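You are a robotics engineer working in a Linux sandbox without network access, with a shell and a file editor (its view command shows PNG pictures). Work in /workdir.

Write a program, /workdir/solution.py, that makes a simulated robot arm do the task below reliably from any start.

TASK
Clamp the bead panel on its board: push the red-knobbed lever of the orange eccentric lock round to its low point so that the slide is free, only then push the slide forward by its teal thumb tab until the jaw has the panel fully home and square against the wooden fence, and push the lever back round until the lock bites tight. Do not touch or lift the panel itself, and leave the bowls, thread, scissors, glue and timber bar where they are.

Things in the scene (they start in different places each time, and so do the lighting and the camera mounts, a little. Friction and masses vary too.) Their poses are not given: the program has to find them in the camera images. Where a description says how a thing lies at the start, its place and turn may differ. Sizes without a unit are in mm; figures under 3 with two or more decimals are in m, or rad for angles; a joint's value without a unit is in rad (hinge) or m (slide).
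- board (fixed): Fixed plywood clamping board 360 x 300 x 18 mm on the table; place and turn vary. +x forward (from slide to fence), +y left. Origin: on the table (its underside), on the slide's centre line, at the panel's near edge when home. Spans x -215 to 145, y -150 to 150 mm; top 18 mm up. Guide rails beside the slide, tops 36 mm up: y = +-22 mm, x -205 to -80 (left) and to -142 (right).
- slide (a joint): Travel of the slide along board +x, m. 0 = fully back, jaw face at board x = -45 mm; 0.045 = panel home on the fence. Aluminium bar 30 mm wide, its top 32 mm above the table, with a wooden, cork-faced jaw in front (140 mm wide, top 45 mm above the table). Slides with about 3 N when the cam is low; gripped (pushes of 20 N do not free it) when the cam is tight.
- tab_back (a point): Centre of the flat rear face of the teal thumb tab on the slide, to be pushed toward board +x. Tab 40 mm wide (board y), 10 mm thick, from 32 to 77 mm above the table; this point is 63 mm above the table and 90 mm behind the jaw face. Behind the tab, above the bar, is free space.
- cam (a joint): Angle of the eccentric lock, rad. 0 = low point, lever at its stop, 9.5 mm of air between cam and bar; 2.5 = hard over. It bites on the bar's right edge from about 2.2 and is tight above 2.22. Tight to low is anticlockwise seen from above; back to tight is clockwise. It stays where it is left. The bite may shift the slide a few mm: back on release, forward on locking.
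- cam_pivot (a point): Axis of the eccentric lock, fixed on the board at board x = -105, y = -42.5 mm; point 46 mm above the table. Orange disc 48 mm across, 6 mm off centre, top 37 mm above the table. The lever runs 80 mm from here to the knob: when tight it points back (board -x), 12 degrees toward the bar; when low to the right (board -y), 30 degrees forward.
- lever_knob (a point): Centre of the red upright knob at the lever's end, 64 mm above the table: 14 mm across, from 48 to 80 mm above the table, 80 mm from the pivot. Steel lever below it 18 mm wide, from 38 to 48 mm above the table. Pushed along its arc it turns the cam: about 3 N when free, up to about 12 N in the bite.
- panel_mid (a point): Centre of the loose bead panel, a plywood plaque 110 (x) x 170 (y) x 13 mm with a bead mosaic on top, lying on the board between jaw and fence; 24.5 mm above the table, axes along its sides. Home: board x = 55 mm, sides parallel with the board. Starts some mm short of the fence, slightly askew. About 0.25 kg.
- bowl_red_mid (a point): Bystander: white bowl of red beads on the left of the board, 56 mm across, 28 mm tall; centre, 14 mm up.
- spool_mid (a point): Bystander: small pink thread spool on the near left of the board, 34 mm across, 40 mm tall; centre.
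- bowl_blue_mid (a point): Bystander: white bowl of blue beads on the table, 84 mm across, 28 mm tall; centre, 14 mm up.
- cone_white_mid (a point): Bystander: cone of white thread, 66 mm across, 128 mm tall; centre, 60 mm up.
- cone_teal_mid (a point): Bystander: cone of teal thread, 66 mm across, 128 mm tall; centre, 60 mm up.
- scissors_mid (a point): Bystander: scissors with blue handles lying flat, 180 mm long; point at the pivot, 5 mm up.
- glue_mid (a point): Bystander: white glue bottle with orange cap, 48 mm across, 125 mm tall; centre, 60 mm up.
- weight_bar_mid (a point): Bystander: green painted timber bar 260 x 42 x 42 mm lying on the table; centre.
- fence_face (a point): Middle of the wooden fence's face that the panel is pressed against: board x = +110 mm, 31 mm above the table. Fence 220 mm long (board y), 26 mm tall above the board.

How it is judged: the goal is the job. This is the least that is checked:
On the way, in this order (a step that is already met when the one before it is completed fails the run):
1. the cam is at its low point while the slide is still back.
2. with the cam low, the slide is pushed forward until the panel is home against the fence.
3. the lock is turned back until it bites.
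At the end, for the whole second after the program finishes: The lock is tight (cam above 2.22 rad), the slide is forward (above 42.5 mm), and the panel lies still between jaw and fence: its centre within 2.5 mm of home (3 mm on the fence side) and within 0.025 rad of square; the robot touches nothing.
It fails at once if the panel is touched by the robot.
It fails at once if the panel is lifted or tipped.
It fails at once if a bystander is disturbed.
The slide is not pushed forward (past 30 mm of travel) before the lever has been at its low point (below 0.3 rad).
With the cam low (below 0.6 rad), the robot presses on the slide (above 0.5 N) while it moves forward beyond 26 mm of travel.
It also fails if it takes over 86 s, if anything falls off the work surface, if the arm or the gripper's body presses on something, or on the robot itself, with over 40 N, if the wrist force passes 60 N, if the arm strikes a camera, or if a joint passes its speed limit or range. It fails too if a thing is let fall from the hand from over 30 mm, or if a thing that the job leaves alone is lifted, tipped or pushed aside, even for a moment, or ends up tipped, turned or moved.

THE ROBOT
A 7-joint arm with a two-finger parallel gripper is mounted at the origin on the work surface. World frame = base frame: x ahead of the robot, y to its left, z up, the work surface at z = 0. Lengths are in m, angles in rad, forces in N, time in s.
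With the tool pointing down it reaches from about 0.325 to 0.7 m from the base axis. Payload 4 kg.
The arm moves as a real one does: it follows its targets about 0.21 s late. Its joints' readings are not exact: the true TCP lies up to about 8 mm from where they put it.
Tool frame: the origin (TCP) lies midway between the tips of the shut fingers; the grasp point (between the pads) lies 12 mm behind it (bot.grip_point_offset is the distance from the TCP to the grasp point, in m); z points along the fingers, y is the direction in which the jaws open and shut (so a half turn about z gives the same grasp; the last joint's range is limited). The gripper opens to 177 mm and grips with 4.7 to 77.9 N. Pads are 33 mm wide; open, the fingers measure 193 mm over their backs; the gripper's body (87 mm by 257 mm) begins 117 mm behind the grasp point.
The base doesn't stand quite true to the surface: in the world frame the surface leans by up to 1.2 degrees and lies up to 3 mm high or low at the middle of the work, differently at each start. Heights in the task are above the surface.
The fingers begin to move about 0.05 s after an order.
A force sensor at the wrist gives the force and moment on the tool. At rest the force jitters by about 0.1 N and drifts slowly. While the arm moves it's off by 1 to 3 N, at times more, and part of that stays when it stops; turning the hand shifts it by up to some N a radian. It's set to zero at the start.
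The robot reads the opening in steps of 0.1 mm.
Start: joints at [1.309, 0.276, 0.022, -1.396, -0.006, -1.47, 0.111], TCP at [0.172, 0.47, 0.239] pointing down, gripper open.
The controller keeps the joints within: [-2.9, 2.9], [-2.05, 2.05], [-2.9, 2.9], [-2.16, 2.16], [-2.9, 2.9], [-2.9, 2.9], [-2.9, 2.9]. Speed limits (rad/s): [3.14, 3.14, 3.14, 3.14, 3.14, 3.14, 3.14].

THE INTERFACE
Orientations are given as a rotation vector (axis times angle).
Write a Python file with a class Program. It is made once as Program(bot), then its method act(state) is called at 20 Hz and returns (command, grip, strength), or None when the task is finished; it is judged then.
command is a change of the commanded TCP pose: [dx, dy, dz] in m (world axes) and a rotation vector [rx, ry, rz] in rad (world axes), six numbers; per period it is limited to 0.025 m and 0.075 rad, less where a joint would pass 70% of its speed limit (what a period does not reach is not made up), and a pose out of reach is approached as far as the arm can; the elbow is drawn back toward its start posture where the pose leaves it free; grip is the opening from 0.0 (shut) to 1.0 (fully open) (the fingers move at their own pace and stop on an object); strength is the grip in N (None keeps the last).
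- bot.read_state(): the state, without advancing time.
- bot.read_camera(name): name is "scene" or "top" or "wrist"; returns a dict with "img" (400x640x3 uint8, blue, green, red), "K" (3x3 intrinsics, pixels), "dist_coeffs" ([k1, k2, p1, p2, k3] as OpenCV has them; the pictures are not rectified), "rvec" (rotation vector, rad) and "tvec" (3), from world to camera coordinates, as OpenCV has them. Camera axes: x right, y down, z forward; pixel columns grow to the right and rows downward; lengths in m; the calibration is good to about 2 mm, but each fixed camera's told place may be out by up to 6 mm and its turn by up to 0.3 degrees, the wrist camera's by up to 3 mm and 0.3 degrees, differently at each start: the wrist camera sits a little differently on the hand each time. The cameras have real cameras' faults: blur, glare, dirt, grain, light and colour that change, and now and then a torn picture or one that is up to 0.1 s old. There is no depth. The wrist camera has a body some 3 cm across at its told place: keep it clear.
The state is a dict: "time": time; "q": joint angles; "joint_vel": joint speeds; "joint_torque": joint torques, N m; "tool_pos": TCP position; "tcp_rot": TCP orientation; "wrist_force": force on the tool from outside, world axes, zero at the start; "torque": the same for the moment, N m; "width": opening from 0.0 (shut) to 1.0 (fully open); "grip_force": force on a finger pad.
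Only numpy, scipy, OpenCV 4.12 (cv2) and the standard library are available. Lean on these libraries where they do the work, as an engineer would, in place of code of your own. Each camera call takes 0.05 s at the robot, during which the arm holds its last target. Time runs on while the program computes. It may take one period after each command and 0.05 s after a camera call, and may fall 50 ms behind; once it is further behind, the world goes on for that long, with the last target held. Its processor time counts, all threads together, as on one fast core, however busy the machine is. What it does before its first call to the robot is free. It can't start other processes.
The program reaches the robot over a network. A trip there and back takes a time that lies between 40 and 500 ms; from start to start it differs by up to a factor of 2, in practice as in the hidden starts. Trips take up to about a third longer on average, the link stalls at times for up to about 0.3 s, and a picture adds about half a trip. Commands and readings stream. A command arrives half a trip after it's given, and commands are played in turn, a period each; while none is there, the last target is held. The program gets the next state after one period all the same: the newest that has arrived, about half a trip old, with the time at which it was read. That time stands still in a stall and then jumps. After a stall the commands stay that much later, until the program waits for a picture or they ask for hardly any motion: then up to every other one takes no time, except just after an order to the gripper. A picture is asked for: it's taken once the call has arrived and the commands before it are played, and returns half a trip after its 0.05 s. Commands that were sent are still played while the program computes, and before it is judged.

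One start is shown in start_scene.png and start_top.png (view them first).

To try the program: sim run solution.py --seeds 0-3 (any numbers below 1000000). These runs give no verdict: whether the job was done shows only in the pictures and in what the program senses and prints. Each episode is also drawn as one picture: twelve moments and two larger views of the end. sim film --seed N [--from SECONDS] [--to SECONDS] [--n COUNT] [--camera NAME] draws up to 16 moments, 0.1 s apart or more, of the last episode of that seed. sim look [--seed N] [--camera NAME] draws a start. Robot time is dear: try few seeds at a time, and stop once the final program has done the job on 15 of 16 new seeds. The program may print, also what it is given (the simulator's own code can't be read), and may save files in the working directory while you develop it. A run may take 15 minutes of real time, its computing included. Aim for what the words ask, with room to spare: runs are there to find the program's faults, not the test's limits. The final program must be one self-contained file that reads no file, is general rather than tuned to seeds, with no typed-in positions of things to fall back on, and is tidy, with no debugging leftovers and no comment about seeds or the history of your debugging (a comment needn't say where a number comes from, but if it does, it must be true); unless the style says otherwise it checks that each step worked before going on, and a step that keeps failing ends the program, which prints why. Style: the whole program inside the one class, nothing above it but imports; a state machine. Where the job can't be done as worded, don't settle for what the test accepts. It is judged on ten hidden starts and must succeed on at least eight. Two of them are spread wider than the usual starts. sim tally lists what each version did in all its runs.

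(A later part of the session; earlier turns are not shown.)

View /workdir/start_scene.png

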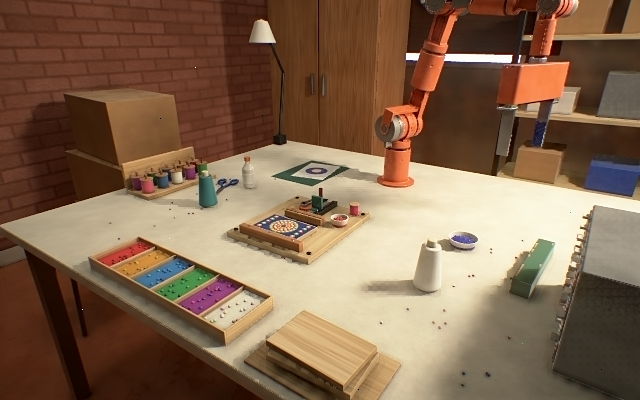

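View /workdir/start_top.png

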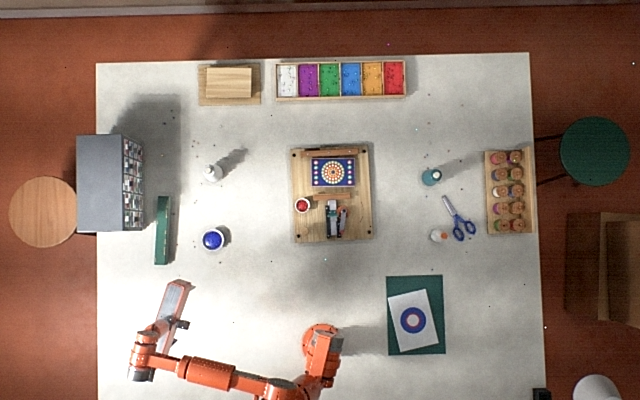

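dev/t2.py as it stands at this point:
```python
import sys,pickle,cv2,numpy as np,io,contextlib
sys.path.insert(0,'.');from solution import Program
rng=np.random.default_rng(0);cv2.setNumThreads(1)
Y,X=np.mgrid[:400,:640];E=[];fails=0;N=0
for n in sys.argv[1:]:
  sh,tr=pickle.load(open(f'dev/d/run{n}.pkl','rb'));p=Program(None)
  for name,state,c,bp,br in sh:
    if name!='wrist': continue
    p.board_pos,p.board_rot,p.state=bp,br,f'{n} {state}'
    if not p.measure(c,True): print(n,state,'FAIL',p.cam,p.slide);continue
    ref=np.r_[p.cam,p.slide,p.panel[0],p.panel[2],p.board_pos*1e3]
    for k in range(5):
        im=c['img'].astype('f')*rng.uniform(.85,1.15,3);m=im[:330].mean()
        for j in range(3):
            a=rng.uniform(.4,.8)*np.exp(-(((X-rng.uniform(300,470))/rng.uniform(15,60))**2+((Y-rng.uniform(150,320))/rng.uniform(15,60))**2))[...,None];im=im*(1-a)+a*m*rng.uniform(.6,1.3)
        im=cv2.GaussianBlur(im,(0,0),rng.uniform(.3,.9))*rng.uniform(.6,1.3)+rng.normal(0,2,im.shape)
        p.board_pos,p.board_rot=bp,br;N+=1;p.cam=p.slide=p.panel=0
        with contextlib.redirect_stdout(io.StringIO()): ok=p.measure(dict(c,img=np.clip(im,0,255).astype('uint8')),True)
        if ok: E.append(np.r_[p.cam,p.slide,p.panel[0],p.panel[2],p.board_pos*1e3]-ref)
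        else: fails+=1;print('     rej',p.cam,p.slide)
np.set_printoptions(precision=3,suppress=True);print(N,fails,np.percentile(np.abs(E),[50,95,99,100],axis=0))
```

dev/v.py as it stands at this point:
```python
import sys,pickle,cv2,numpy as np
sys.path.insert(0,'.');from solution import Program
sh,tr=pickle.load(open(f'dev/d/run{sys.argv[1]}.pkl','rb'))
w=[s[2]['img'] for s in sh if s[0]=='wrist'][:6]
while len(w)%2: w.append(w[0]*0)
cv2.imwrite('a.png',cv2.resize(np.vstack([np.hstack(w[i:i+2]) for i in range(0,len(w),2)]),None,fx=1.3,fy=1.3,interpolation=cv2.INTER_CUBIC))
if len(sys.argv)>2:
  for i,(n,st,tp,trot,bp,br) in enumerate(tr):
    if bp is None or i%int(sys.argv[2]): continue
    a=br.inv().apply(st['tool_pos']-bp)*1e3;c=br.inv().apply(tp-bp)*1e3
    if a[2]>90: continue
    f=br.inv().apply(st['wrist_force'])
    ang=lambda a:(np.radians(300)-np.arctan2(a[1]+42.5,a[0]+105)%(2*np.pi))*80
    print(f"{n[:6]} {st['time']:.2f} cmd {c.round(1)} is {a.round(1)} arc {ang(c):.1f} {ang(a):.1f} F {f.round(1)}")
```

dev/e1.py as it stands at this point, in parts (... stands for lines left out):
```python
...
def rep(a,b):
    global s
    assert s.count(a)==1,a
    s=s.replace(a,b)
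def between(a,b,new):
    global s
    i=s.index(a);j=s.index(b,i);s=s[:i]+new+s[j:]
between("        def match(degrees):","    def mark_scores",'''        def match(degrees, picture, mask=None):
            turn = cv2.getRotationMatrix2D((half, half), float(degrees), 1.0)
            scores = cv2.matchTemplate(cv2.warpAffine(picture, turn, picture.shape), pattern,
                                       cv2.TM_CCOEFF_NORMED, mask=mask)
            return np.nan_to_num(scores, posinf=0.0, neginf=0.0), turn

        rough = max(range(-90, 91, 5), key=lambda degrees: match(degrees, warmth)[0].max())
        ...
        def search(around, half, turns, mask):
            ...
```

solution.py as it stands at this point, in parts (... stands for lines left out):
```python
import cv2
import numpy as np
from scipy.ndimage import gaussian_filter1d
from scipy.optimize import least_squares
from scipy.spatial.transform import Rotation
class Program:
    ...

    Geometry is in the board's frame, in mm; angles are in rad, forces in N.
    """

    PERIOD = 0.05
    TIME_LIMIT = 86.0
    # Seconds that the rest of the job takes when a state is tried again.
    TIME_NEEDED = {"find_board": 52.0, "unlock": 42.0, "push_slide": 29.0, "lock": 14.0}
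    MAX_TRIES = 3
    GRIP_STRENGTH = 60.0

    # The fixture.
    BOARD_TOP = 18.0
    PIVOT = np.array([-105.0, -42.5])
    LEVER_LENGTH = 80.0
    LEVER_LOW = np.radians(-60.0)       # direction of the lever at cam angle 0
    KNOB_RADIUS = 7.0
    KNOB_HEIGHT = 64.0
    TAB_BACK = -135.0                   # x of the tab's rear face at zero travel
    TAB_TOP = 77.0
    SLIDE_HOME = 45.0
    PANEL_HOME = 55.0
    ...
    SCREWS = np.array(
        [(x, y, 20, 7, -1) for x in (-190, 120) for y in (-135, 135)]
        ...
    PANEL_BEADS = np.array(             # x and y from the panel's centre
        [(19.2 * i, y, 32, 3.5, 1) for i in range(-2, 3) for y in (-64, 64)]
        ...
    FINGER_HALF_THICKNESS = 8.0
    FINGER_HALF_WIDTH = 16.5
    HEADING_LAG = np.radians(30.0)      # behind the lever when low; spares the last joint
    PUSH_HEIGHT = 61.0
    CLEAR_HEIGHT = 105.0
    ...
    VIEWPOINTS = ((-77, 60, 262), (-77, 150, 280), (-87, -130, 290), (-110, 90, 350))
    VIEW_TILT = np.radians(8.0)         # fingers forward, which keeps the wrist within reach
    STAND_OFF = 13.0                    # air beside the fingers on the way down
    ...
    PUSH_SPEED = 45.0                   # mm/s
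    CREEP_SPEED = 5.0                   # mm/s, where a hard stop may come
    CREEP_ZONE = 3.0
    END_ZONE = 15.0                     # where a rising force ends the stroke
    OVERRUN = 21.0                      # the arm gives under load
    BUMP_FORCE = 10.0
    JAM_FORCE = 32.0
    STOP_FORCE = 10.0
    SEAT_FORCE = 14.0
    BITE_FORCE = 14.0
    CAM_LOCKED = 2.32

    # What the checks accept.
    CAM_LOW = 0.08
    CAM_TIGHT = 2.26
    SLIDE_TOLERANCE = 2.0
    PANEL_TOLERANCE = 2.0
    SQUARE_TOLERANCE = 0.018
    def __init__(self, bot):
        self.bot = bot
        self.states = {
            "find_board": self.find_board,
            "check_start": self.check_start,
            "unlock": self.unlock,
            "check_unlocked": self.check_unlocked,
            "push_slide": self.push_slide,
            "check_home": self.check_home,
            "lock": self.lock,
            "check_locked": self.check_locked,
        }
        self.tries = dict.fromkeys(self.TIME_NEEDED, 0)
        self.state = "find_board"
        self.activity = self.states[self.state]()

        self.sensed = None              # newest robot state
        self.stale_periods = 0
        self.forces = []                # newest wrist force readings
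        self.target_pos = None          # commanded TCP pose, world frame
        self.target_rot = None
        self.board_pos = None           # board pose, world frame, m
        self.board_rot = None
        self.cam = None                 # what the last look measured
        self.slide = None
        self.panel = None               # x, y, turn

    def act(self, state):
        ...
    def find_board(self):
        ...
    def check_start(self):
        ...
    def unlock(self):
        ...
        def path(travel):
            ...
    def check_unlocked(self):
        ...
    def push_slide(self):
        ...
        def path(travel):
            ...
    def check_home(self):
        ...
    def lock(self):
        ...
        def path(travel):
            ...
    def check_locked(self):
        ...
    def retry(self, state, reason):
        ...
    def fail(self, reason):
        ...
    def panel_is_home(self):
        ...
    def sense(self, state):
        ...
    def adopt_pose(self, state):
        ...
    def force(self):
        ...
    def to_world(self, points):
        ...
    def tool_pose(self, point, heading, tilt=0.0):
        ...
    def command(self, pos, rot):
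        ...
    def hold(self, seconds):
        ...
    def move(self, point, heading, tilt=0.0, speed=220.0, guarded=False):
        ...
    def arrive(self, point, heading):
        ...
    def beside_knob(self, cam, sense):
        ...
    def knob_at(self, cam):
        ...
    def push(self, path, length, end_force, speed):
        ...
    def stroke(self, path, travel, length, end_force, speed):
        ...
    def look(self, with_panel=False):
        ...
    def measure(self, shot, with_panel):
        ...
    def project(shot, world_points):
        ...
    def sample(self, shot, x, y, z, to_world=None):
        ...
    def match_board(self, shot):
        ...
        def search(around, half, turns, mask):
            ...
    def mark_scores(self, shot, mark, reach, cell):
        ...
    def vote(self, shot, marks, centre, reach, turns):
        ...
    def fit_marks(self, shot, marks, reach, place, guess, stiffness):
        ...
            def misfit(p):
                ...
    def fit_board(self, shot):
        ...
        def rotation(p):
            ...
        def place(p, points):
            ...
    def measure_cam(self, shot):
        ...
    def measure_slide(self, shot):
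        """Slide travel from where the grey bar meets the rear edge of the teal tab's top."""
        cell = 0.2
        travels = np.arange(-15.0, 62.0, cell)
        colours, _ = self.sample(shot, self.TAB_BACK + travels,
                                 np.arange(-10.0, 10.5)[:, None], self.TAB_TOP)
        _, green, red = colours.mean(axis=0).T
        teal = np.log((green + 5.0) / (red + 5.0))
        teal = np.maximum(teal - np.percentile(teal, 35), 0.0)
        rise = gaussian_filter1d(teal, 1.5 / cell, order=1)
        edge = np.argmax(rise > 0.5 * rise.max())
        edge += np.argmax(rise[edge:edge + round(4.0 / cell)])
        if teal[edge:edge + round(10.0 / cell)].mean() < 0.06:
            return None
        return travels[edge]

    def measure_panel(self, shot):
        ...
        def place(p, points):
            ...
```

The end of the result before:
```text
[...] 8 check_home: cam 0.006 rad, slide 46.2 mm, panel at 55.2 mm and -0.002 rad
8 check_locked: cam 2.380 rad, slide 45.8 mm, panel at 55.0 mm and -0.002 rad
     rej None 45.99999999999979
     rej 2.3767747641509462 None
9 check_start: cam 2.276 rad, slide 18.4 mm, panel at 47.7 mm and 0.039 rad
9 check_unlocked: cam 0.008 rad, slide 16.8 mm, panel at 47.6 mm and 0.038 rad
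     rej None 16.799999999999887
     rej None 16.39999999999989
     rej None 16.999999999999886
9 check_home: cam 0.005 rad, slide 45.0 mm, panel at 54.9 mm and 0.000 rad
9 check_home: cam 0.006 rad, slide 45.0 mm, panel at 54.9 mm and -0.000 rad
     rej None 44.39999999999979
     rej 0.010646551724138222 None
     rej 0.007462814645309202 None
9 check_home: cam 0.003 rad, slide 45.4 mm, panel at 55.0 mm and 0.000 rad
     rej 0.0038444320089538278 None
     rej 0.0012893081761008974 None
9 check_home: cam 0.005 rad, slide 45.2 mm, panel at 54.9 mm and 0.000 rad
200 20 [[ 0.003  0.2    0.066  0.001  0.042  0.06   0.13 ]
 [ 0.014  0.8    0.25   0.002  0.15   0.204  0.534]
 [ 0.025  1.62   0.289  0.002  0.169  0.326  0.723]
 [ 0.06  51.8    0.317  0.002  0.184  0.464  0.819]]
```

```bash
cd /workdir; cat > dev/e7.py <<'E'
exec(open('dev/e1.py').read().split('between("        def match')[0])
rep("        return travels[edge]\n","        return travels[edge] if -3.0 < travels[edge] < self.SLIDE_HOME + 4.0 else None\n")
open('solution.py','w').write(s)
E
python3 dev/e7.py; python3 dev/t2.py 1 2 3 4 5 6 7 8 9 | tail -4
cat solution.py dev/hook.py > dev/faultA.py; cat >> dev/faultA.py <<'E'
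_Q=Program
class Program(_Q):
    n=0
    def measure(s,shot,wp):
        s.n+=1; r=super().measure(shot,True); return r and s.n>3
    def stroke(s,path,travel,length,*a):
        if s.state=='lock' and not s.tries['lock']: length-=28
        return (yield from super().stroke(path,travel,length,*a))
E
cat solution.py dev/hook.py > dev/faultB.py; cat >> dev/faultB.py <<'E'
_Q=Program
class Program(_Q):
    def match_board(s,shot): return bool(s.tries['find_board']) and super().match_board(shot)
    def stroke(s,path,travel,length,*a):
        if s.state in('unlock','push_slide') and not s.tries[s.state]: length-=32
        return (yield from super().stroke(path,travel,length,*a))
E
sim run dev/faultA.py --seeds 100; sim run dev/faultB.py --seeds 0; python3 dev/v.py 10
```

View /workdir/a.png

```text
200 21 [[0.003 0.2   0.066 0.001 0.042 0.06  0.13 ]
 [0.014 0.8   0.251 0.002 0.151 0.204 0.535]
 [0.025 1.2   0.289 0.002 0.17  0.326 0.724]
 [0.06  3.2   0.317 0.002 0.184 0.464 0.819]]
seed 100: ran (74.15 s, 1.05 s of it while the program computed)
  peaks (forces smoothed over 0.04 s; joint_speed as a share of its limit): {'wrist_N': 27.4, 'joint_speed': 0.52}
  printed:
    check_start: cam 2.276 rad, slide 18.4 mm, panel at 47.7 mm and 0.039 rad
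       t=3.3 True [ 0.5965  0.0874 -0.004 ] [-15.89   1.28  -0.77] fed (10, 11)
    check_start: cam 2.281 rad, slide 18.6 mm, panel at 47.6 mm and 0.037 rad
       t=4.9 True [ 0.5952  0.087  -0.005 ] [-15.81   1.07  -0.6 ] fed (11, 11)
    check_start: cam 2.296 rad, slide 18.4 mm, panel at 47.9 mm and 0.035 rad
       t=7.2 True [ 0.5981  0.0871 -0.0039] [-15.56   1.38  -0.13] fed (9, 11)
    check_start: cam 2.269 rad, slide 18.2 mm, panel at 47.9 mm and 0.037 rad
       t=9.3 True [ 0.5954  0.087  -0.0042] [-15.85   1.17  -0.68] fed (10, 11)
       stroke end-length 14.1
    check_unlocked: cam 0.008 rad, slide 16.8 mm, panel at 47.7 mm and 0.037 rad
       t=27.1 True [ 0.5963  0.0873 -0.004 ] [-15.8    1.32  -0.55] fed (10, 11)
       stroke end-length 10.4
    check_home: cam 0.007 rad, slide 44.8 mm, panel at 54.8 mm and 0.001 rad
       t=39.2 True [ 0.5963  0.0873 -0.0039] [-15.86   1.43  -0.64] fed (10, 11)
       stroke end-length 21.1
    check_locked: cam 2.206 rad, slide 44.8 mm, panel at 54.7 mm and 0.001 rad
       t=58.2 True [ 0.5963  0.0873 -0.004 ] [-15.92   1.53  -0.67] fed (10, 11)
    Trying again: the lock is not tight (2.21 rad).
       stroke end-length 21.2
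    check_locked: cam 2.400 rad, slide 44.8 mm, panel at 54.7 mm and -0.001 rad
       t=72.4 True [ 0.5963  0.0874 -0.0038] [-15.89   1.36  -0.63] fed (8, 11)
    The panel is clamped.
    log 10
seed 100 drawn, picture: /workdir/pics/film_15_100.png
1 run
seed 0: ran (78.14 s, 0.72 s of it while the program computed)
  peaks (forces smoothed over 0.04 s; joint_speed as a share of its limit): {'wrist_N': 30.52, 'joint_speed': 0.55}
  printed:
    Trying again: no board in the top picture.
    check_start: cam 2.282 rad, slide 17.0 mm
       t=4.4 True [ 0.5953 -0.1411 -0.0021] [-16.36   0.77   0.39] fed (11,)
       stroke end-length 21.0
    check_unlocked: cam 0.203 rad, slide 15.4 mm
       t=22.7 True [ 0.5952 -0.141  -0.0016] [-16.29   0.87   0.58] fed (11, 11)
    Trying again: the cam is not low (0.20 rad).
       stroke end-length 12.5
    check_unlocked: cam 0.010 rad, slide 15.4 mm
       t=36.3 True [ 0.5953 -0.1409 -0.0016] [-16.27   0.92   0.7 ] fed (11, 12)
       stroke end-length 21.2
    check_home: cam 0.006 rad, slide 30.2 mm, panel at 41.4 mm and -0.026 rad
       t=48.8 True [ 0.5952 -0.141  -0.0016] [-16.29   0.86   0.77] fed (12, 11)
    Trying again: the panel is not home and square.
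       stroke end-length 12.3
    check_home: cam 0.010 rad, slide 44.8 mm, panel at 54.7 mm and -0.002 rad
       t=60.6 True [ 0.5953 -0.1412 -0.002 ] [-16.32   1.     0.7 ] fed (11, 11)
       stroke end-length 3.0
    check_locked: cam 2.277 rad, slide 45.0 mm, panel at 54.8 mm and -0.001 rad
       t=76.2 True [ 0.5954 -0.141  -0.0022] [-16.38   0.99   0.5 ] fed (10, 11)
    The panel is clamped.
    log 11
seed 0 drawn, picture: /workdir/pics/film_16_0.png
1 run
```

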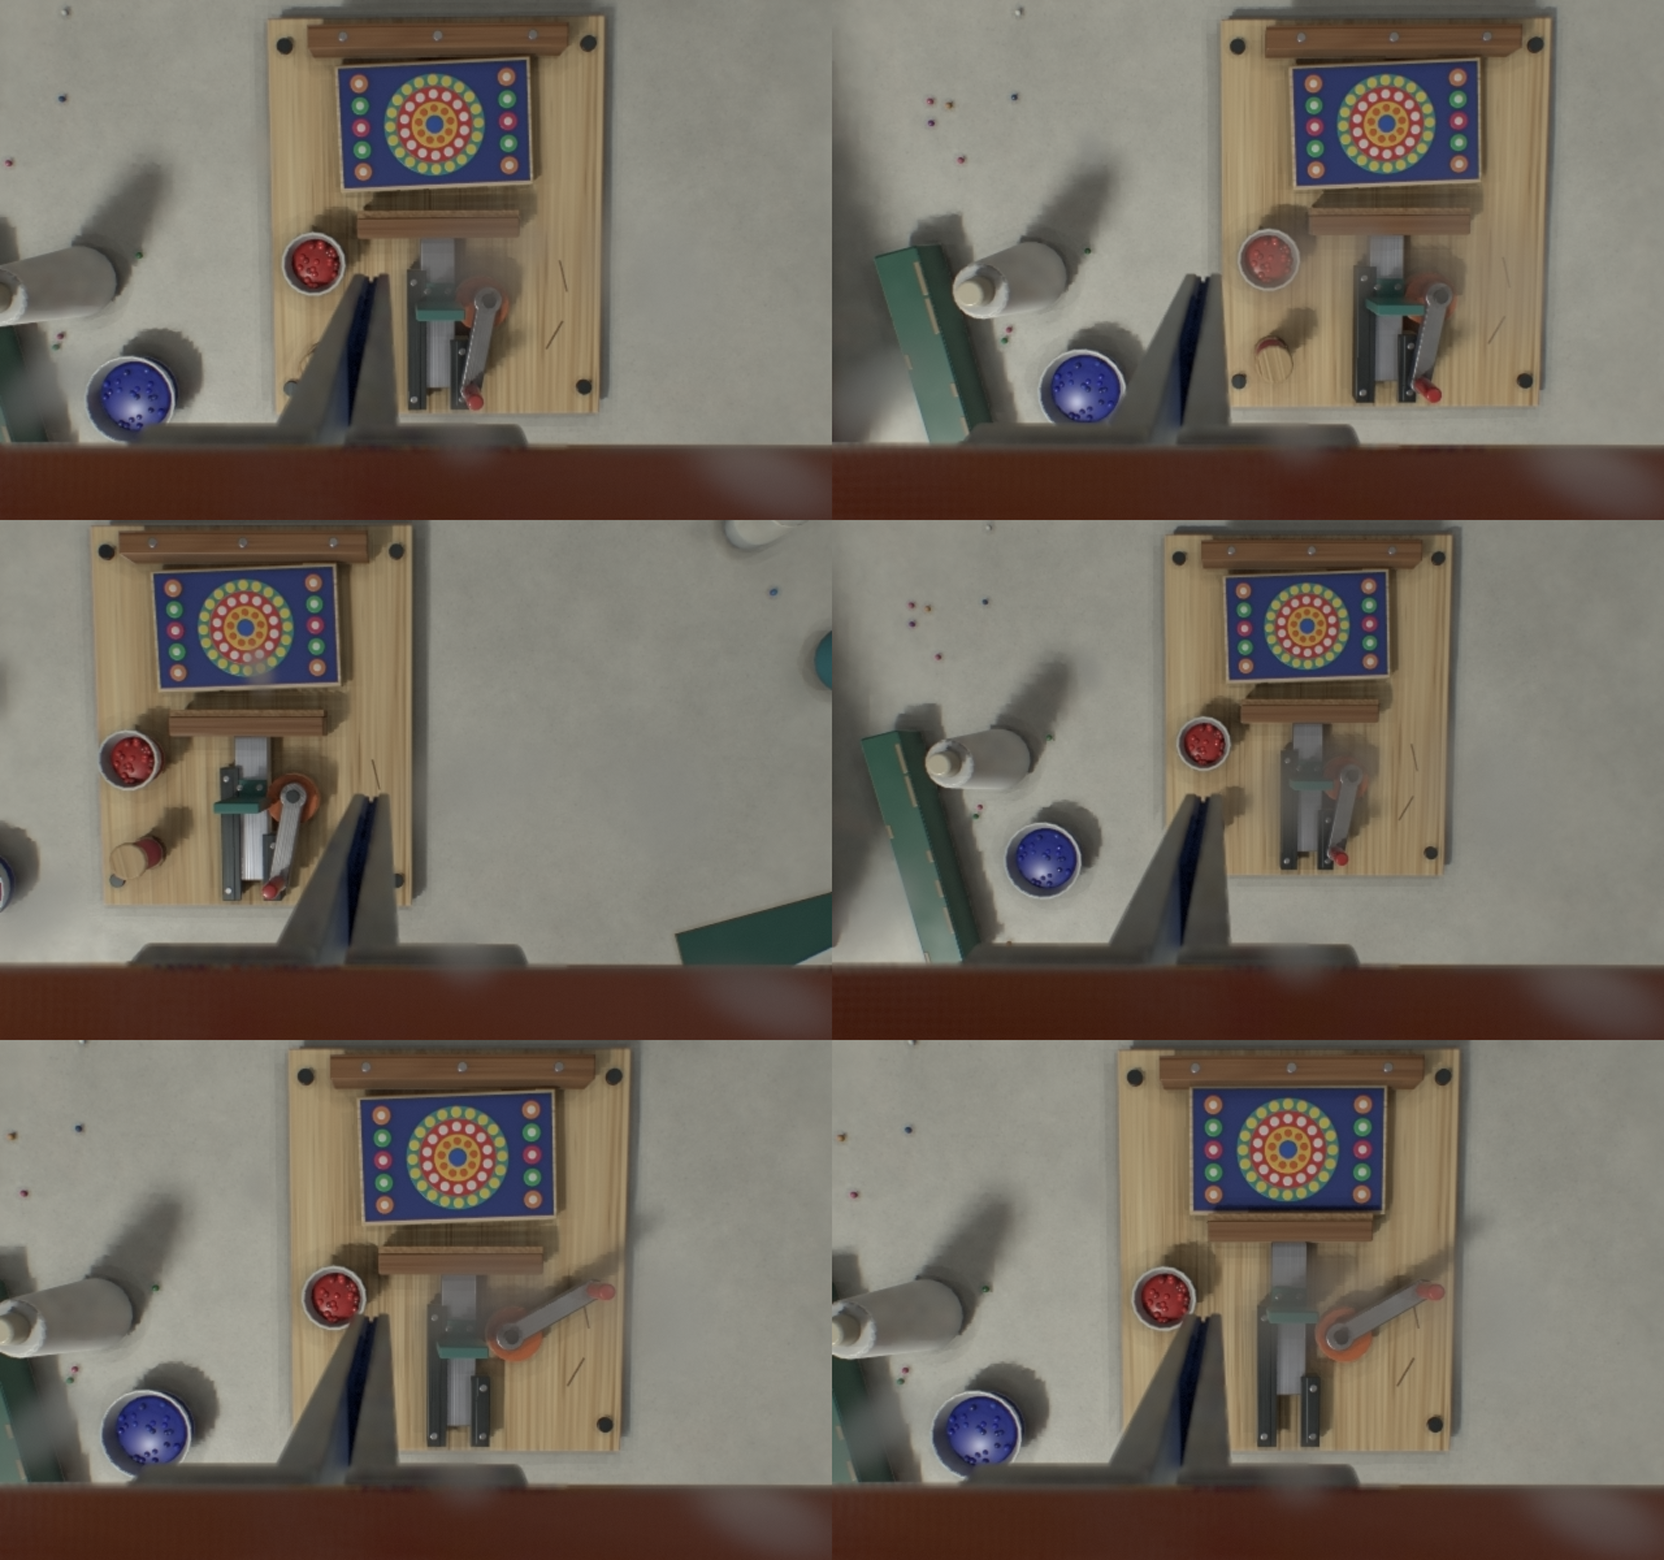

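```bash
cd /workdir; python3 dev/v.py 11 3 | grep -E "^lock|^check" | tail -26;  python3 dev/v.py 11 3 | grep -E "^push" | tail -18
```

```text
lock 71.06 cmd [-185.9  -53.8   61. ] is [-180.6  -80.3   62.4] arc 156.4 130.4 F [ 8.6 -6.4 -1.9]
lock 71.21 cmd [-186.2  -50.7   61. ] is [-183.1  -74.1   62.3] arc 159.5 136.8 F [ 7.6 -7.5 -1.9]
lock 71.35 cmd [-186.4  -48.3   61. ] is [-184.9  -68.8   62.2] arc 161.9 142.1 F [ 6.8 -6.5 -0.7]
lock 71.50 cmd [-186.5  -46.3   61. ] is [-186.2  -64.    62.2] arc 163.8 146.9 F [ 6.8 -7.8  0.5]
lock 71.65 cmd [-186.5  -44.8   61. ] is [-187.   -60.4   62.2] arc 165.3 150.4 F [ 6.5 -8.2 -0.2]
lock 71.80 cmd [-186.5  -43.5   61. ] is [-187.6  -56.3   62. ] arc 166.5 154.4 F [ 4.7 -8.9  2.5]
lock 71.95 cmd [-186.5  -42.6   61. ] is [-188.   -51.4   61.8] arc 167.5 159.0 F [ 4.5 -8.7  5.2]
lock 72.10 cmd [-186.4  -41.8   61. ] is [-188.1  -49.3   61.5] arc 168.3 161.0 F [ 3.7 -8.5  5.2]
lock 72.25 cmd [-186.4  -41.    61. ] is [-188.1  -47.7   61.4] arc 169.0 162.6 F [ 1.7 -9.7  6.8]
lock 72.40 cmd [-186.4  -40.3   61. ] is [-188.2  -46.5   61.4] arc 169.8 163.7 F [  2.5 -11.6   5.9]
lock 72.56 cmd [-186.3  -39.5   61. ] is [-188.3  -45.4   61.4] arc 170.5 164.7 F [  2.4 -12.1   6.4]
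lock 72.70 cmd [-186.3  -38.7   61. ] is [-188.3  -44.8   61.4] arc 171.3 165.4 F [  2.  -13.2   6.3]
lock 72.85 cmd [-186.2  -38.    61. ] is [-188.3  -44.2   61.4] arc 172.0 165.9 F [  2.2 -13.4   6.2]
lock 73.00 cmd [-186.2  -37.2   61. ] is [-188.4  -43.7   61.4] arc 172.7 166.4 F [  2.5 -13.9   5.4]
lock 73.15 cmd [-186.1  -36.5   61. ] is [-188.4  -43.2   61.4] arc 173.5 166.8 F [  2.1 -14.3   5.9]
lock 73.30 cmd [-186.1  -38.3   61. ] is [-188.4  -42.8   61.4] arc 171.7 167.3 F [  1.9 -14.9   6.2]
lock 73.45 cmd [-186.1  -45.7   61. ] is [-188.4  -42.3   61.4] arc 164.4 167.8 F [  1.8 -15.7   6.3]
lock 73.60 cmd [-186.1  -51.9   61. ] is [-188.4  -41.8   61.4] arc 158.4 168.3 F [  1.7 -16.    6.3]
lock 73.73 cmd [-186.1  -52.4   61. ] is [-188.4  -41.5   61.4] arc 157.8 168.5 F [  1.6 -15.4   6.5]
lock 73.90 cmd [-186.1  -52.4   61. ] is [-188.1  -42.    61.2] arc 157.8 168.0 F [ 2.5 -8.8  4.6]
lock 74.06 cmd [-186.1  -52.4   65.6] is [-187.1  -42.6   60.4] arc 157.8 167.5 F [ 3.6 -6.9  3.2]
lock 74.20 cmd [-186.1  -52.4   83. ] is [-186.   -44.7   60.2] arc 157.8 165.4 F [ 5.1 -4.9 -0.1]
lock 74.35 cmd [-186.1  -52.4  100.4] is [-185.9  -47.9   60.6] arc 157.8 162.2 F [ 5.3 -4.8 -0.1]
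check_ 74.38 cmd [-185.4  -51.7  106. ] is [-185.9  -48.8   60.7] arc 158.5 161.4 F [ 5.1 -5.1  0.1]
check_ 74.66 cmd [-175.7  -41.7  119.9] is [-188.2  -52.2   69.6] arc 168.4 158.2 F [ 5.6 -4.1 -0.2]
check_ 74.79 cmd [-157.8  -23.3  145.7] is [-186.9  -52.6   84.3] arc 195.5 157.7 F [ 4.3 -3.9 -0.2]
push_s 56.47 cmd [-99.7  -0.   61. ] is [-1.029e+02 -1.000e-01  6.100e+01] arc 303.1 297.2 F [-1.5 -3.2  5.9]
push_s 56.61 cmd [-98.9   0.   61. ] is [-1.029e+02 -1.000e-01  6.100e+01] arc 304.5 297.2 F [-2.9 -2.8  7.6]
push_s 56.76 cmd [-98.2   0.   61. ] is [-1.029e+02 -1.000e-01  6.090e+01] arc 305.9 297.2 F [-4.6 -2.6  9.2]
push_s 56.91 cmd [-97.4   0.   61. ] is [-1.029e+02 -1.000e-01  6.090e+01] arc 307.3 297.2 F [-6.2 -2.5 11.1]
push_s 57.06 cmd [-96.7   0.   61. ] is [-1.029e+02 -1.000e-01  6.090e+01] arc 308.6 297.2 F [-8.1 -2.3 12.8]
push_s 57.21 cmd [-95.9   0.   61. ] is [-1.029e+02 -1.000e-01  6.090e+01] arc 310.0 297.2 F [-9.6 -2.3 14.3]
push_s 57.36 cmd [-95.2   0.   61. ] is [-1.029e+02 -1.000e-01  6.100e+01] arc 311.4 297.2 F [-11.2  -1.9  15.7]
push_s 57.51 cmd [-94.4  -0.   61. ] is [-1.029e+02 -1.000e-01  6.100e+01] arc 312.7 297.2 F [-12.7  -1.7  17.4]
push_s 57.66 cmd [-95.8   0.   61. ] is [-1.029e+02 -1.000e-01  6.100e+01] arc 310.3 297.2 F [-14.5  -1.8  18.8]
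push_s 57.81 cmd [-102.5    0.    61. ] is [-1.029e+02 -1.000e-01  6.100e+01] arc 297.8 297.2 F [-15.9  -1.4  20.6]
push_s 57.94 cmd [-111.2    0.    61. ] is [-1.029e+02 -1.000e-01  6.100e+01] arc 281.7 297.2 F [-16.7  -1.3  21.3]
push_s 58.11 cmd [-117.9    0.    61. ] is [-1.029e+02 -1.000e-01  6.100e+01] arc 269.7 297.1 F [-10.6  -1.2  16.9]
push_s 58.27 cmd [-119.5    0.    61. ] is [-1.03e+02 -1.00e-01  6.04e+01] arc 266.9 297.1 F [ 2.4 -4.   3.2]
push_s 58.41 cmd [-119.5    0.    61. ] is [-107.1   -0.3   60.2] arc 266.9 289.3 F [ 5.4 -3.4  0.5]
push_s 58.56 cmd [-119.5    0.    62.2] is [-115.9   -1.1   60.6] arc 266.9 272.6 F [ 5.2 -3.9  0.3]
push_s 58.71 cmd [-119.5   -0.    76.5] is [-118.3   -0.5   60.9] arc 266.9 268.7 F [ 5.  -3.8 -0.1]
push_s 58.85 cmd [-119.5    0.    95.5] is [-119.    -0.3   61. ] arc 266.9 267.5 F [ 5.2 -3.4 -0.3]
push_s 59.01 cmd [-119.5   -0.   105. ] is [-119.5   -0.2   63.8] arc 266.9 266.8 F [ 5.2 -3.8 -0.3]
```

```bash
cd /workdir; sed -i 's/BITE_FORCE = 14.0/BITE_FORCE = 16.0/; s/{"find_board": 52.0, "unlock": 42.0, "push_slide": 29.0, "lock": 14.0}/{"find_board": 54.0, "unlock": 44.0, "push_slide": 31.0, "lock": 17.0}/' solution.py; awk 'length>100' solution.py; sim run solution.py --seeds 200-203; sim run solution.py --seeds 204-207
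```

```text
seed 200: ran (53.67 s, 0.49 s of it while the program computed)
  peaks (forces smoothed over 0.04 s; joint_speed as a share of its limit): {'wrist_N': 24.59, 'joint_speed': 0.52}
  printed:
    check_start: cam 2.282 rad, slide 10.0 mm
    check_unlocked: cam 0.009 rad, slide 8.4 mm
    check_home: cam 0.009 rad, slide 45.0 mm, panel at 55.2 mm and -0.001 rad
    check_locked: cam 2.423 rad, slide 44.8 mm, panel at 55.0 mm and -0.001 rad
    The panel is clamped.
seed 201: ran (52.97 s, 0.53 s of it while the program computed)
  peaks (forces smoothed over 0.04 s; joint_speed as a share of its limit): {'wrist_N': 24.4, 'joint_speed': 0.52}
  printed:
    check_start: cam 2.269 rad, slide 9.4 mm
    check_unlocked: cam 0.007 rad, slide 8.6 mm
    check_home: cam 0.010 rad, slide 45.2 mm, panel at 54.9 mm and -0.001 rad
    check_locked: cam 2.372 rad, slide 45.2 mm, panel at 54.9 mm and -0.002 rad
    The panel is clamped.
seed 202: ran (54.04 s, 0.5 s of it while the program computed)
  peaks (forces smoothed over 0.04 s; joint_speed as a share of its limit): {'wrist_N': 24.66, 'joint_speed': 0.52}
  printed:
    check_start: cam 2.278 rad, slide 10.4 mm
    check_unlocked: cam 0.007 rad, slide 8.6 mm
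    check_home: cam 0.008 rad, slide 45.4 mm, panel at 55.1 mm and -0.002 rad
    check_locked: cam 2.415 rad, slide 45.2 mm, panel at 54.9 mm and -0.002 rad
    The panel is clamped.
seed 203: ran (53.01 s, 0.55 s of it while the program computed)
  peaks (forces smoothed over 0.04 s; joint_speed as a share of its limit): {'wrist_N': 24.86, 'joint_speed': 0.51}
  printed:
    check_start: cam 2.264 rad, slide 13.8 mm
    check_unlocked: cam 0.005 rad, slide 12.8 mm
    check_home: cam 0.009 rad, slide 45.4 mm, panel at 54.9 mm and -0.003 rad
    check_locked: cam 2.379 rad, slide 45.6 mm, panel at 54.9 mm and -0.003 rad
    The panel is clamped.
seed 200 drawn, picture: /workdir/pics/film_20_200.png
seed 201 drawn, picture: /workdir/pics/film_20_201.png
seed 202 drawn, picture: /workdir/pics/film_20_202.png
seed 203 drawn, picture: /workdir/pics/film_20_203.png
4 run
seed 204: ran (51.93 s, 0.47 s of it while the program computed)
  peaks (forces smoothed over 0.04 s; joint_speed as a share of its limit): {'wrist_N': 24.26, 'joint_speed': 0.52}
  printed:
    check_start: cam 2.270 rad, slide 14.0 mm
    check_unlocked: cam 0.005 rad, slide 12.8 mm
    check_home: cam 0.004 rad, slide 45.6 mm, panel at 55.0 mm and -0.001 rad
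    check_locked: cam 2.354 rad, slide 45.4 mm, panel at 54.9 mm and -0.002 rad
    The panel is clamped.
seed 205: ran (52.97 s, 0.53 s of it while the program computed)
  peaks (forces smoothed over 0.04 s; joint_speed as a share of its limit): {'wrist_N': 25.12, 'joint_speed': 0.52}
  printed:
    check_start: cam 2.278 rad, slide 13.8 mm
    check_unlocked: cam 0.001 rad, slide 12.4 mm
    check_home: cam 0.002 rad, slide 46.0 mm, panel at 55.3 mm and -0.004 rad
    check_locked: cam 2.413 rad, slide 46.0 mm, panel at 55.2 mm and -0.005 rad
    The panel is clamped.
seed 206: ran (51.16 s, 0.47 s of it while the program computed)
  peaks (forces smoothed over 0.04 s; joint_speed as a share of its limit): {'wrist_N': 24.52, 'joint_speed': 0.52}
  printed:
    check_start: cam 2.279 rad, slide 17.0 mm
    check_unlocked: cam 0.005 rad, slide 15.4 mm
    check_home: cam 0.008 rad, slide 45.4 mm, panel at 54.9 mm and -0.001 rad
    check_locked: cam 2.392 rad, slide 45.4 mm, panel at 55.0 mm and -0.003 rad
    The panel is clamped.
seed 207: ran (50.64 s, 0.46 s of it while the program computed)
  peaks (forces smoothed over 0.04 s; joint_speed as a share of its limit): {'wrist_N': 23.47, 'joint_speed': 0.53}
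  printed:
    check_start: cam 2.283 rad, slide 8.8 mm
    check_unlocked: cam 0.014 rad, slide 7.2 mm
    check_home: cam 0.010 rad, slide 46.0 mm, panel at 55.0 mm and -0.001 rad
    check_locked: cam 2.368 rad, slide 45.6 mm, panel at 55.0 mm and -0.003 rad
    The panel is clamped.
seed 204 drawn, picture: /workdir/pics/film_24_204.png
seed 205 drawn, picture: /workdir/pics/film_24_205.png
seed 206 drawn, picture: /workdir/pics/film_24_206.png
seed 207 drawn, picture: /workdir/pics/film_24_207.png
4 run
```

```bash
cd /workdir; sim run solution.py --seeds 208-211; sim run solution.py --seeds 212-215; sim film --seed 200 --from 4 --to 52 --n 16 --camera wrist
```

View /workdir/pics/film_24_205.png

```text
seed 208: ran (54.11 s, 0.53 s of it while the program computed)
  peaks (forces smoothed over 0.04 s; joint_speed as a share of its limit): {'wrist_N': 23.94, 'joint_speed': 0.52}
  printed:
    check_start: cam 2.267 rad, slide 16.4 mm
    check_unlocked: cam 0.002 rad, slide 15.8 mm
    check_home: cam 0.003 rad, slide 45.8 mm, panel at 54.9 mm and -0.005 rad
    check_locked: cam 2.399 rad, slide 45.2 mm, panel at 54.7 mm and -0.004 rad
    The panel is clamped.
seed 209: ran (49.79 s, 0.43 s of it while the program computed)
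  peaks (forces smoothed over 0.04 s; joint_speed as a share of its limit): {'wrist_N': 24.69, 'joint_speed': 0.52}
  printed:
    check_start: cam 2.261 rad, slide 15.6 mm
    check_unlocked: cam 0.008 rad, slide 14.6 mm
    check_home: cam 0.010 rad, slide 44.6 mm, panel at 54.8 mm and -0.000 rad
    check_locked: cam 2.342 rad, slide 44.6 mm, panel at 54.8 mm and -0.001 rad
    The panel is clamped.
seed 210: ran (53.75 s, 0.61 s of it while the program computed)
  peaks (forces smoothed over 0.04 s; joint_speed as a share of its limit): {'wrist_N': 22.29, 'joint_speed': 0.51}
  printed:
    check_start: cam 2.275 rad, slide 16.2 mm
    check_unlocked: cam 0.002 rad, slide 15.0 mm
    check_home: cam 0.003 rad, slide 45.8 mm, panel at 55.2 mm and -0.001 rad
    check_locked: cam 2.390 rad, slide 45.6 mm, panel at 55.1 mm and -0.003 rad
    The panel is clamped.
seed 211: ran (51.83 s, 0.46 s of it while the program computed)
  peaks (forces smoothed over 0.04 s; joint_speed as a share of its limit): {'wrist_N': 23.47, 'joint_speed': 0.51}
  printed:
    check_start: cam 2.293 rad, slide 15.8 mm
    check_unlocked: cam 0.007 rad, slide 14.0 mm
    check_home: cam 0.012 rad, slide 44.8 mm, panel at 54.9 mm and -0.002 rad
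    check_locked: cam 2.327 rad, slide 44.6 mm, panel at 54.9 mm and -0.001 rad
    The panel is clamped.
seed 208 drawn, picture: /workdir/pics/film_28_208.png
seed 209 drawn, picture: /workdir/pics/film_28_209.png
seed 210 drawn, picture: /workdir/pics/film_28_210.png
seed 211 drawn, picture: /workdir/pics/film_28_211.png
4 run
seed 212: ran (54.86 s, 0.5 s of it while the program computed)
  peaks (forces smoothed over 0.04 s; joint_speed as a share of its limit): {'wrist_N': 23.85, 'joint_speed': 0.5}
  printed:
    check_start: cam 2.291 rad, slide 13.2 mm
    check_unlocked: cam 0.003 rad, slide 11.4 mm
    check_home: cam 0.005 rad, slide 44.2 mm, panel at 54.9 mm and -0.002 rad
    check_locked: cam 2.358 rad, slide 44.2 mm, panel at 54.6 mm and -0.002 rad
    The panel is clamped.
seed 213: ran (52.97 s, 0.51 s of it while the program computed)
  peaks (forces smoothed over 0.04 s; joint_speed as a share of its limit): {'wrist_N': 29.94, 'joint_speed': 0.53}
  printed:
    check_start: cam 2.271 rad, slide 12.0 mm
    check_unlocked: cam 0.009 rad, slide 10.6 mm
    check_home: cam 0.008 rad, slide 45.0 mm, panel at 55.0 mm and -0.001 rad
    check_locked: cam 2.435 rad, slide 44.8 mm, panel at 54.9 mm and -0.001 rad
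    The panel is clamped.
seed 214: ran (53.92 s, 0.46 s of it while the program computed)
  peaks (forces smoothed over 0.04 s; joint_speed as a share of its limit): {'wrist_N': 24.87, 'joint_speed': 0.51}
  printed:
    check_start: cam 2.273 rad, slide 10.0 mm
    check_unlocked: cam 0.008 rad, slide 8.4 mm
    check_home: cam 0.010 rad, slide 45.6 mm, panel at 55.0 mm and -0.002 rad
    check_locked: cam 2.412 rad, slide 44.8 mm, panel at 54.8 mm and -0.002 rad
    The panel is clamped.
seed 215: ran (52.45 s, 0.53 s of it while the program computed)
  peaks (forces smoothed over 0.04 s; joint_speed as a share of its limit): {'wrist_N': 22.04, 'joint_speed': 0.5}
  printed:
    check_start: cam 2.261 rad, slide 17.6 mm
    check_unlocked: cam 0.012 rad, slide 17.2 mm
    check_home: cam 0.015 rad, slide 44.8 mm, panel at 55.0 mm and -0.002 rad
    check_locked: cam 2.374 rad, slide 44.4 mm, panel at 54.8 mm and -0.001 rad
    The panel is clamped.
seed 212 drawn, picture: /workdir/pics/film_32_212.png
seed 213 drawn, picture: /workdir/pics/film_32_213.png
seed 214 drawn, picture: /workdir/pics/film_32_214.png
seed 215 drawn, picture: /workdir/pics/film_32_215.png
4 run
picture: /workdir/pics/part_0_200.png
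```

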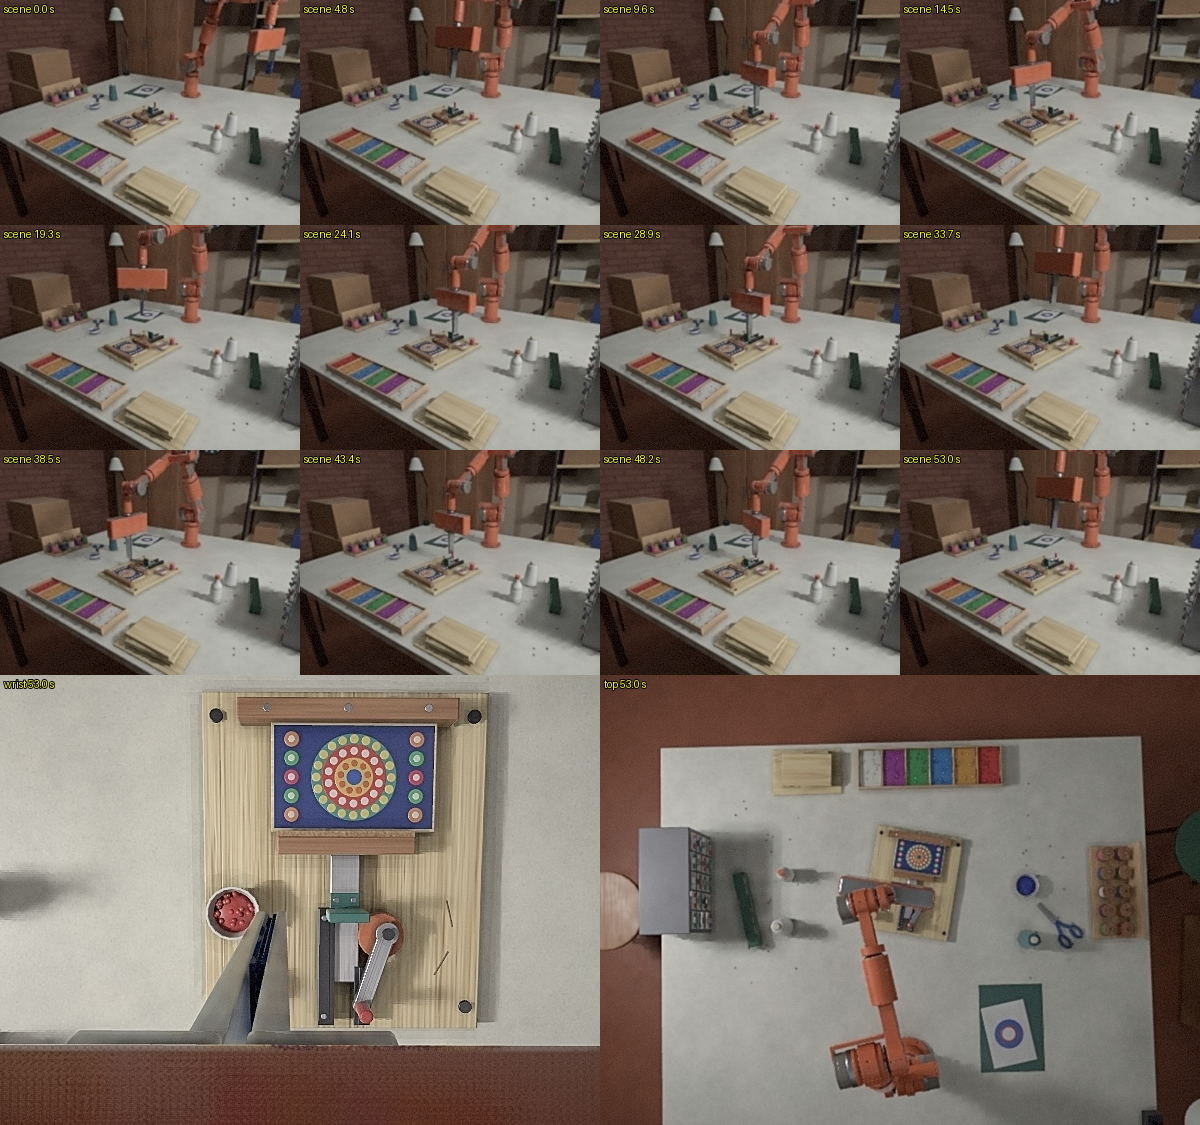

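```bash
cd /workdir; python3 -c "
import cv2,glob,numpy as np
ims=[cv2.imread(glob.glob(f'pics/film_*_{s}.png')[0]) for s in range(200,216)]
t=[np.hstack([i[675:1050,170:530],np.vstack([i[20:207,30:300],i[470:658,930:1200]])]) for i in ims]
cv2.imwrite('a.png',cv2.resize(np.vstack([np.hstack(t[k:k+4]) for k in range(0,16,4)]),None,fx=.8,fy=.8,interpolation=cv2.INTER_AREA))"; sim tally
```

View /workdir/a.png

View /workdir/pics/part_0_200.png

```text
version 1, dev/probe.py: 1 runs, on seeds 3; peak wrist force 1 N, highest fall 0 mm, largest shift of a thing to be left alone 0 mm
version 2, dev/logged.py: 1 runs, on seeds 1; peak wrist force 23 N, highest fall 0 mm, largest shift of a thing to be left alone 0 mm
version 3, dev/logged.py: 3 runs, on seeds 4-6; peak wrist force 24 N, highest fall 0 mm, largest shift of a thing to be left alone 0 mm
version 4, dev/logged.py: 4 runs, on seeds 7-10; peak wrist force 25 N, highest fall 0 mm, largest shift of a thing to be left alone 0 mm
version 5, solution.py: 4 runs, on seeds 100-103; peak wrist force 24 N, highest fall 0 mm, largest shift of a thing to be left alone 0 mm
version 6, dev/logged.py: 1 runs, on seeds 100; peak wrist force 23 N, highest fall 0 mm, largest shift of a thing to be left alone 0 mm
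version 7, dev/faultA.py: 1 runs, on seeds 100; peak wrist force 27 N, highest fall 0 mm, largest shift of a thing to be left alone 0 mm
version 8, dev/faultB.py: 1 runs, on seeds 0; peak wrist force 30 N, highest fall 0 mm, largest shift of a thing to be left alone 0 mm
version 9, solution.py as it stands: 16 runs, on seeds 200-215; peak wrist force 30 N, highest fall 0 mm, largest shift of a thing to be left alone 0 mm
```

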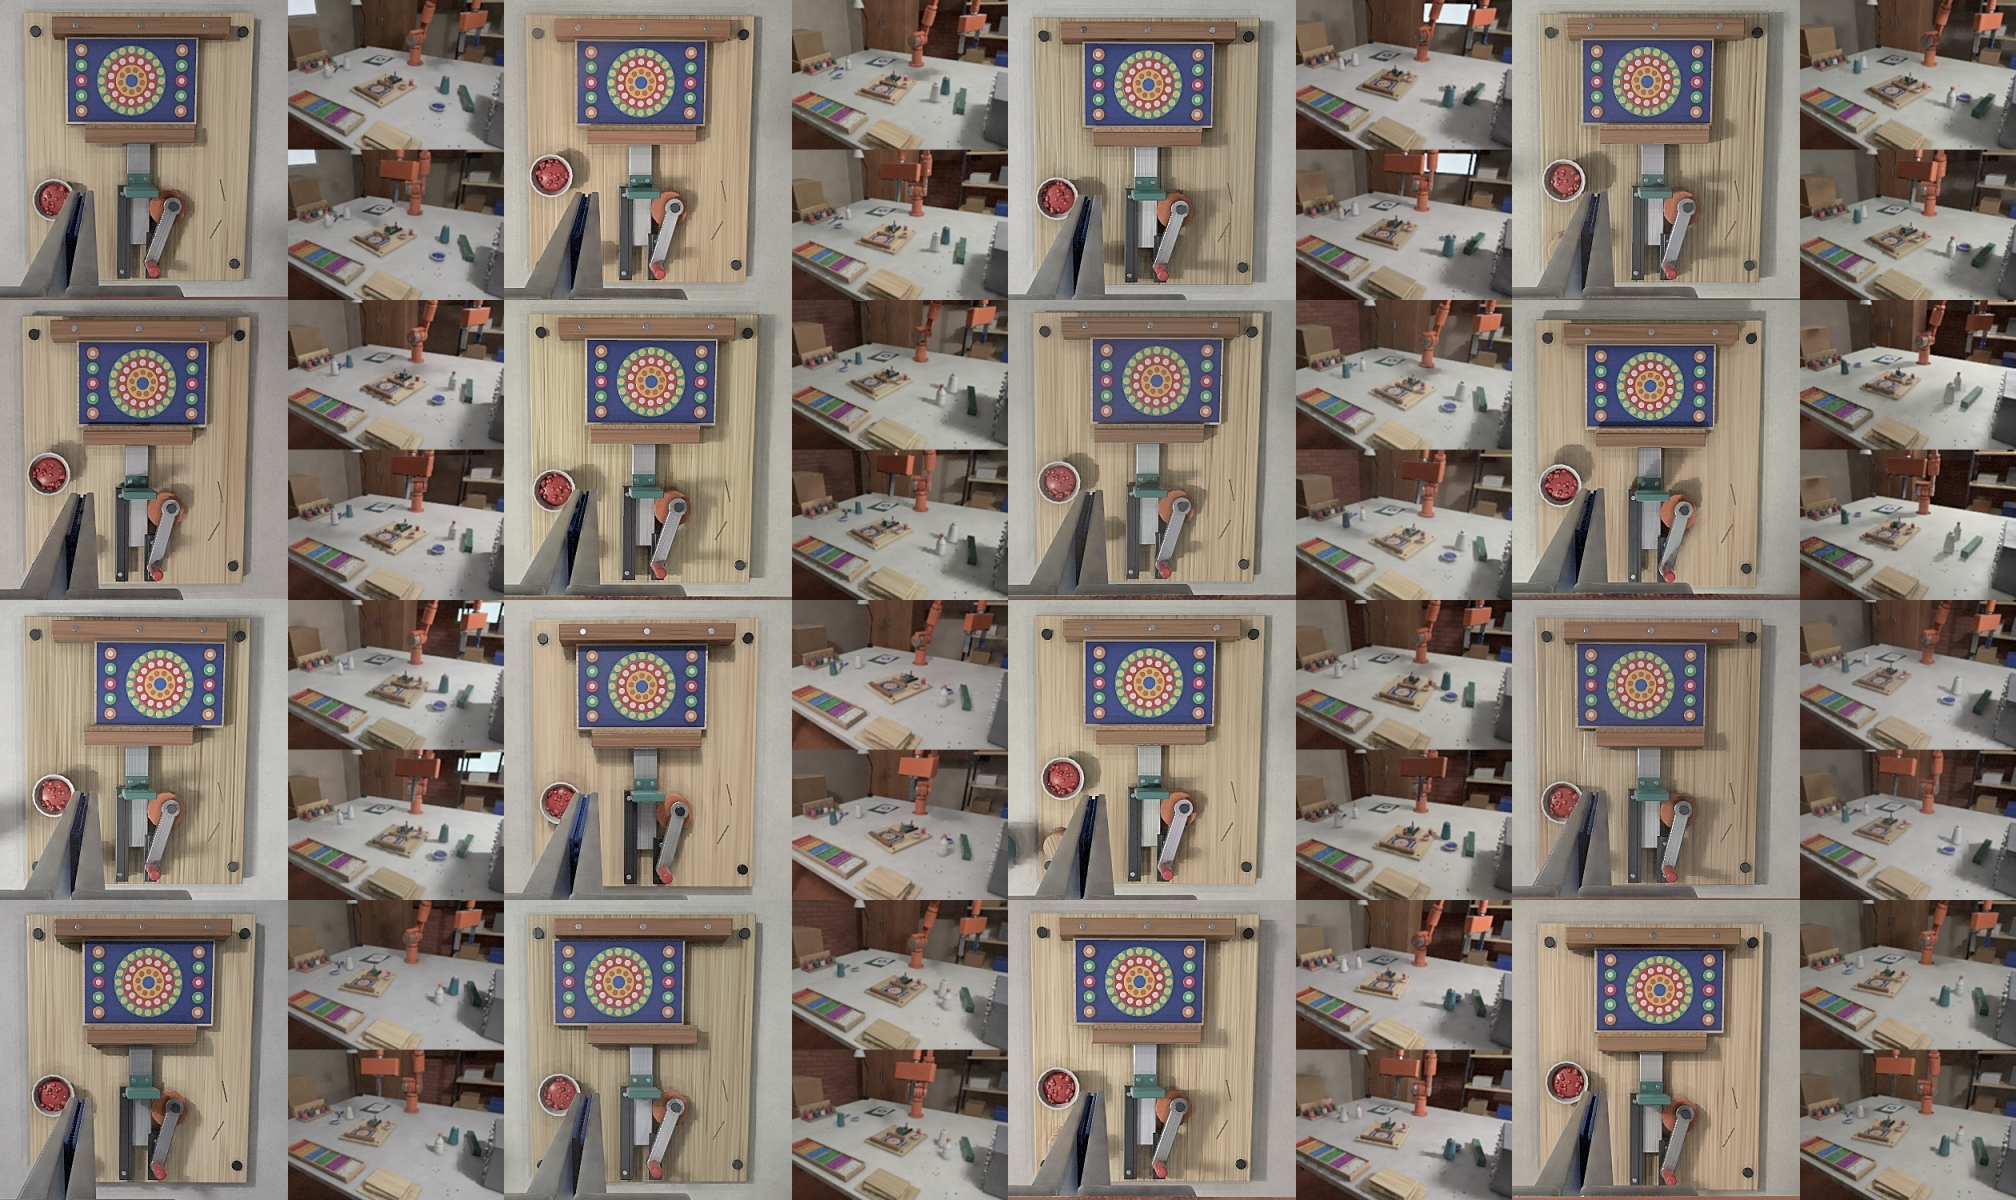

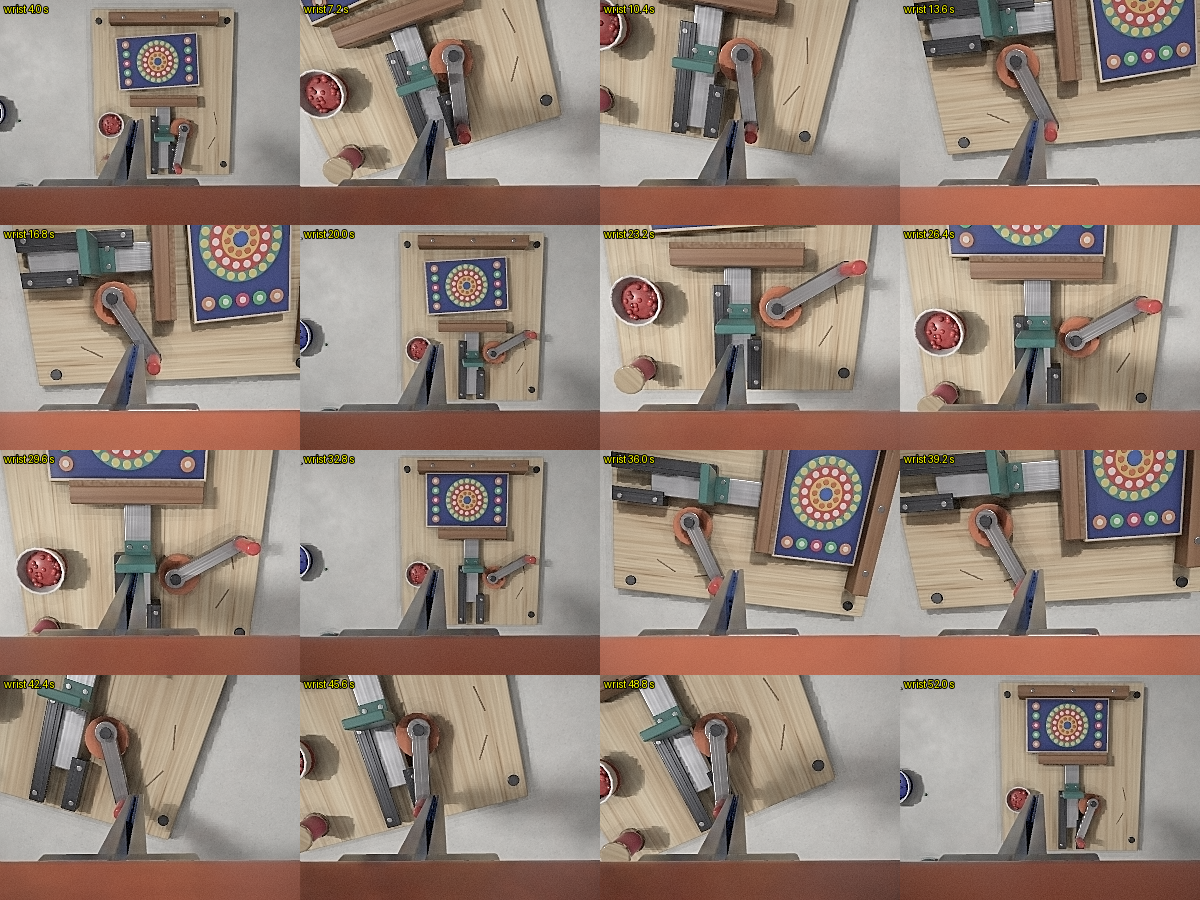

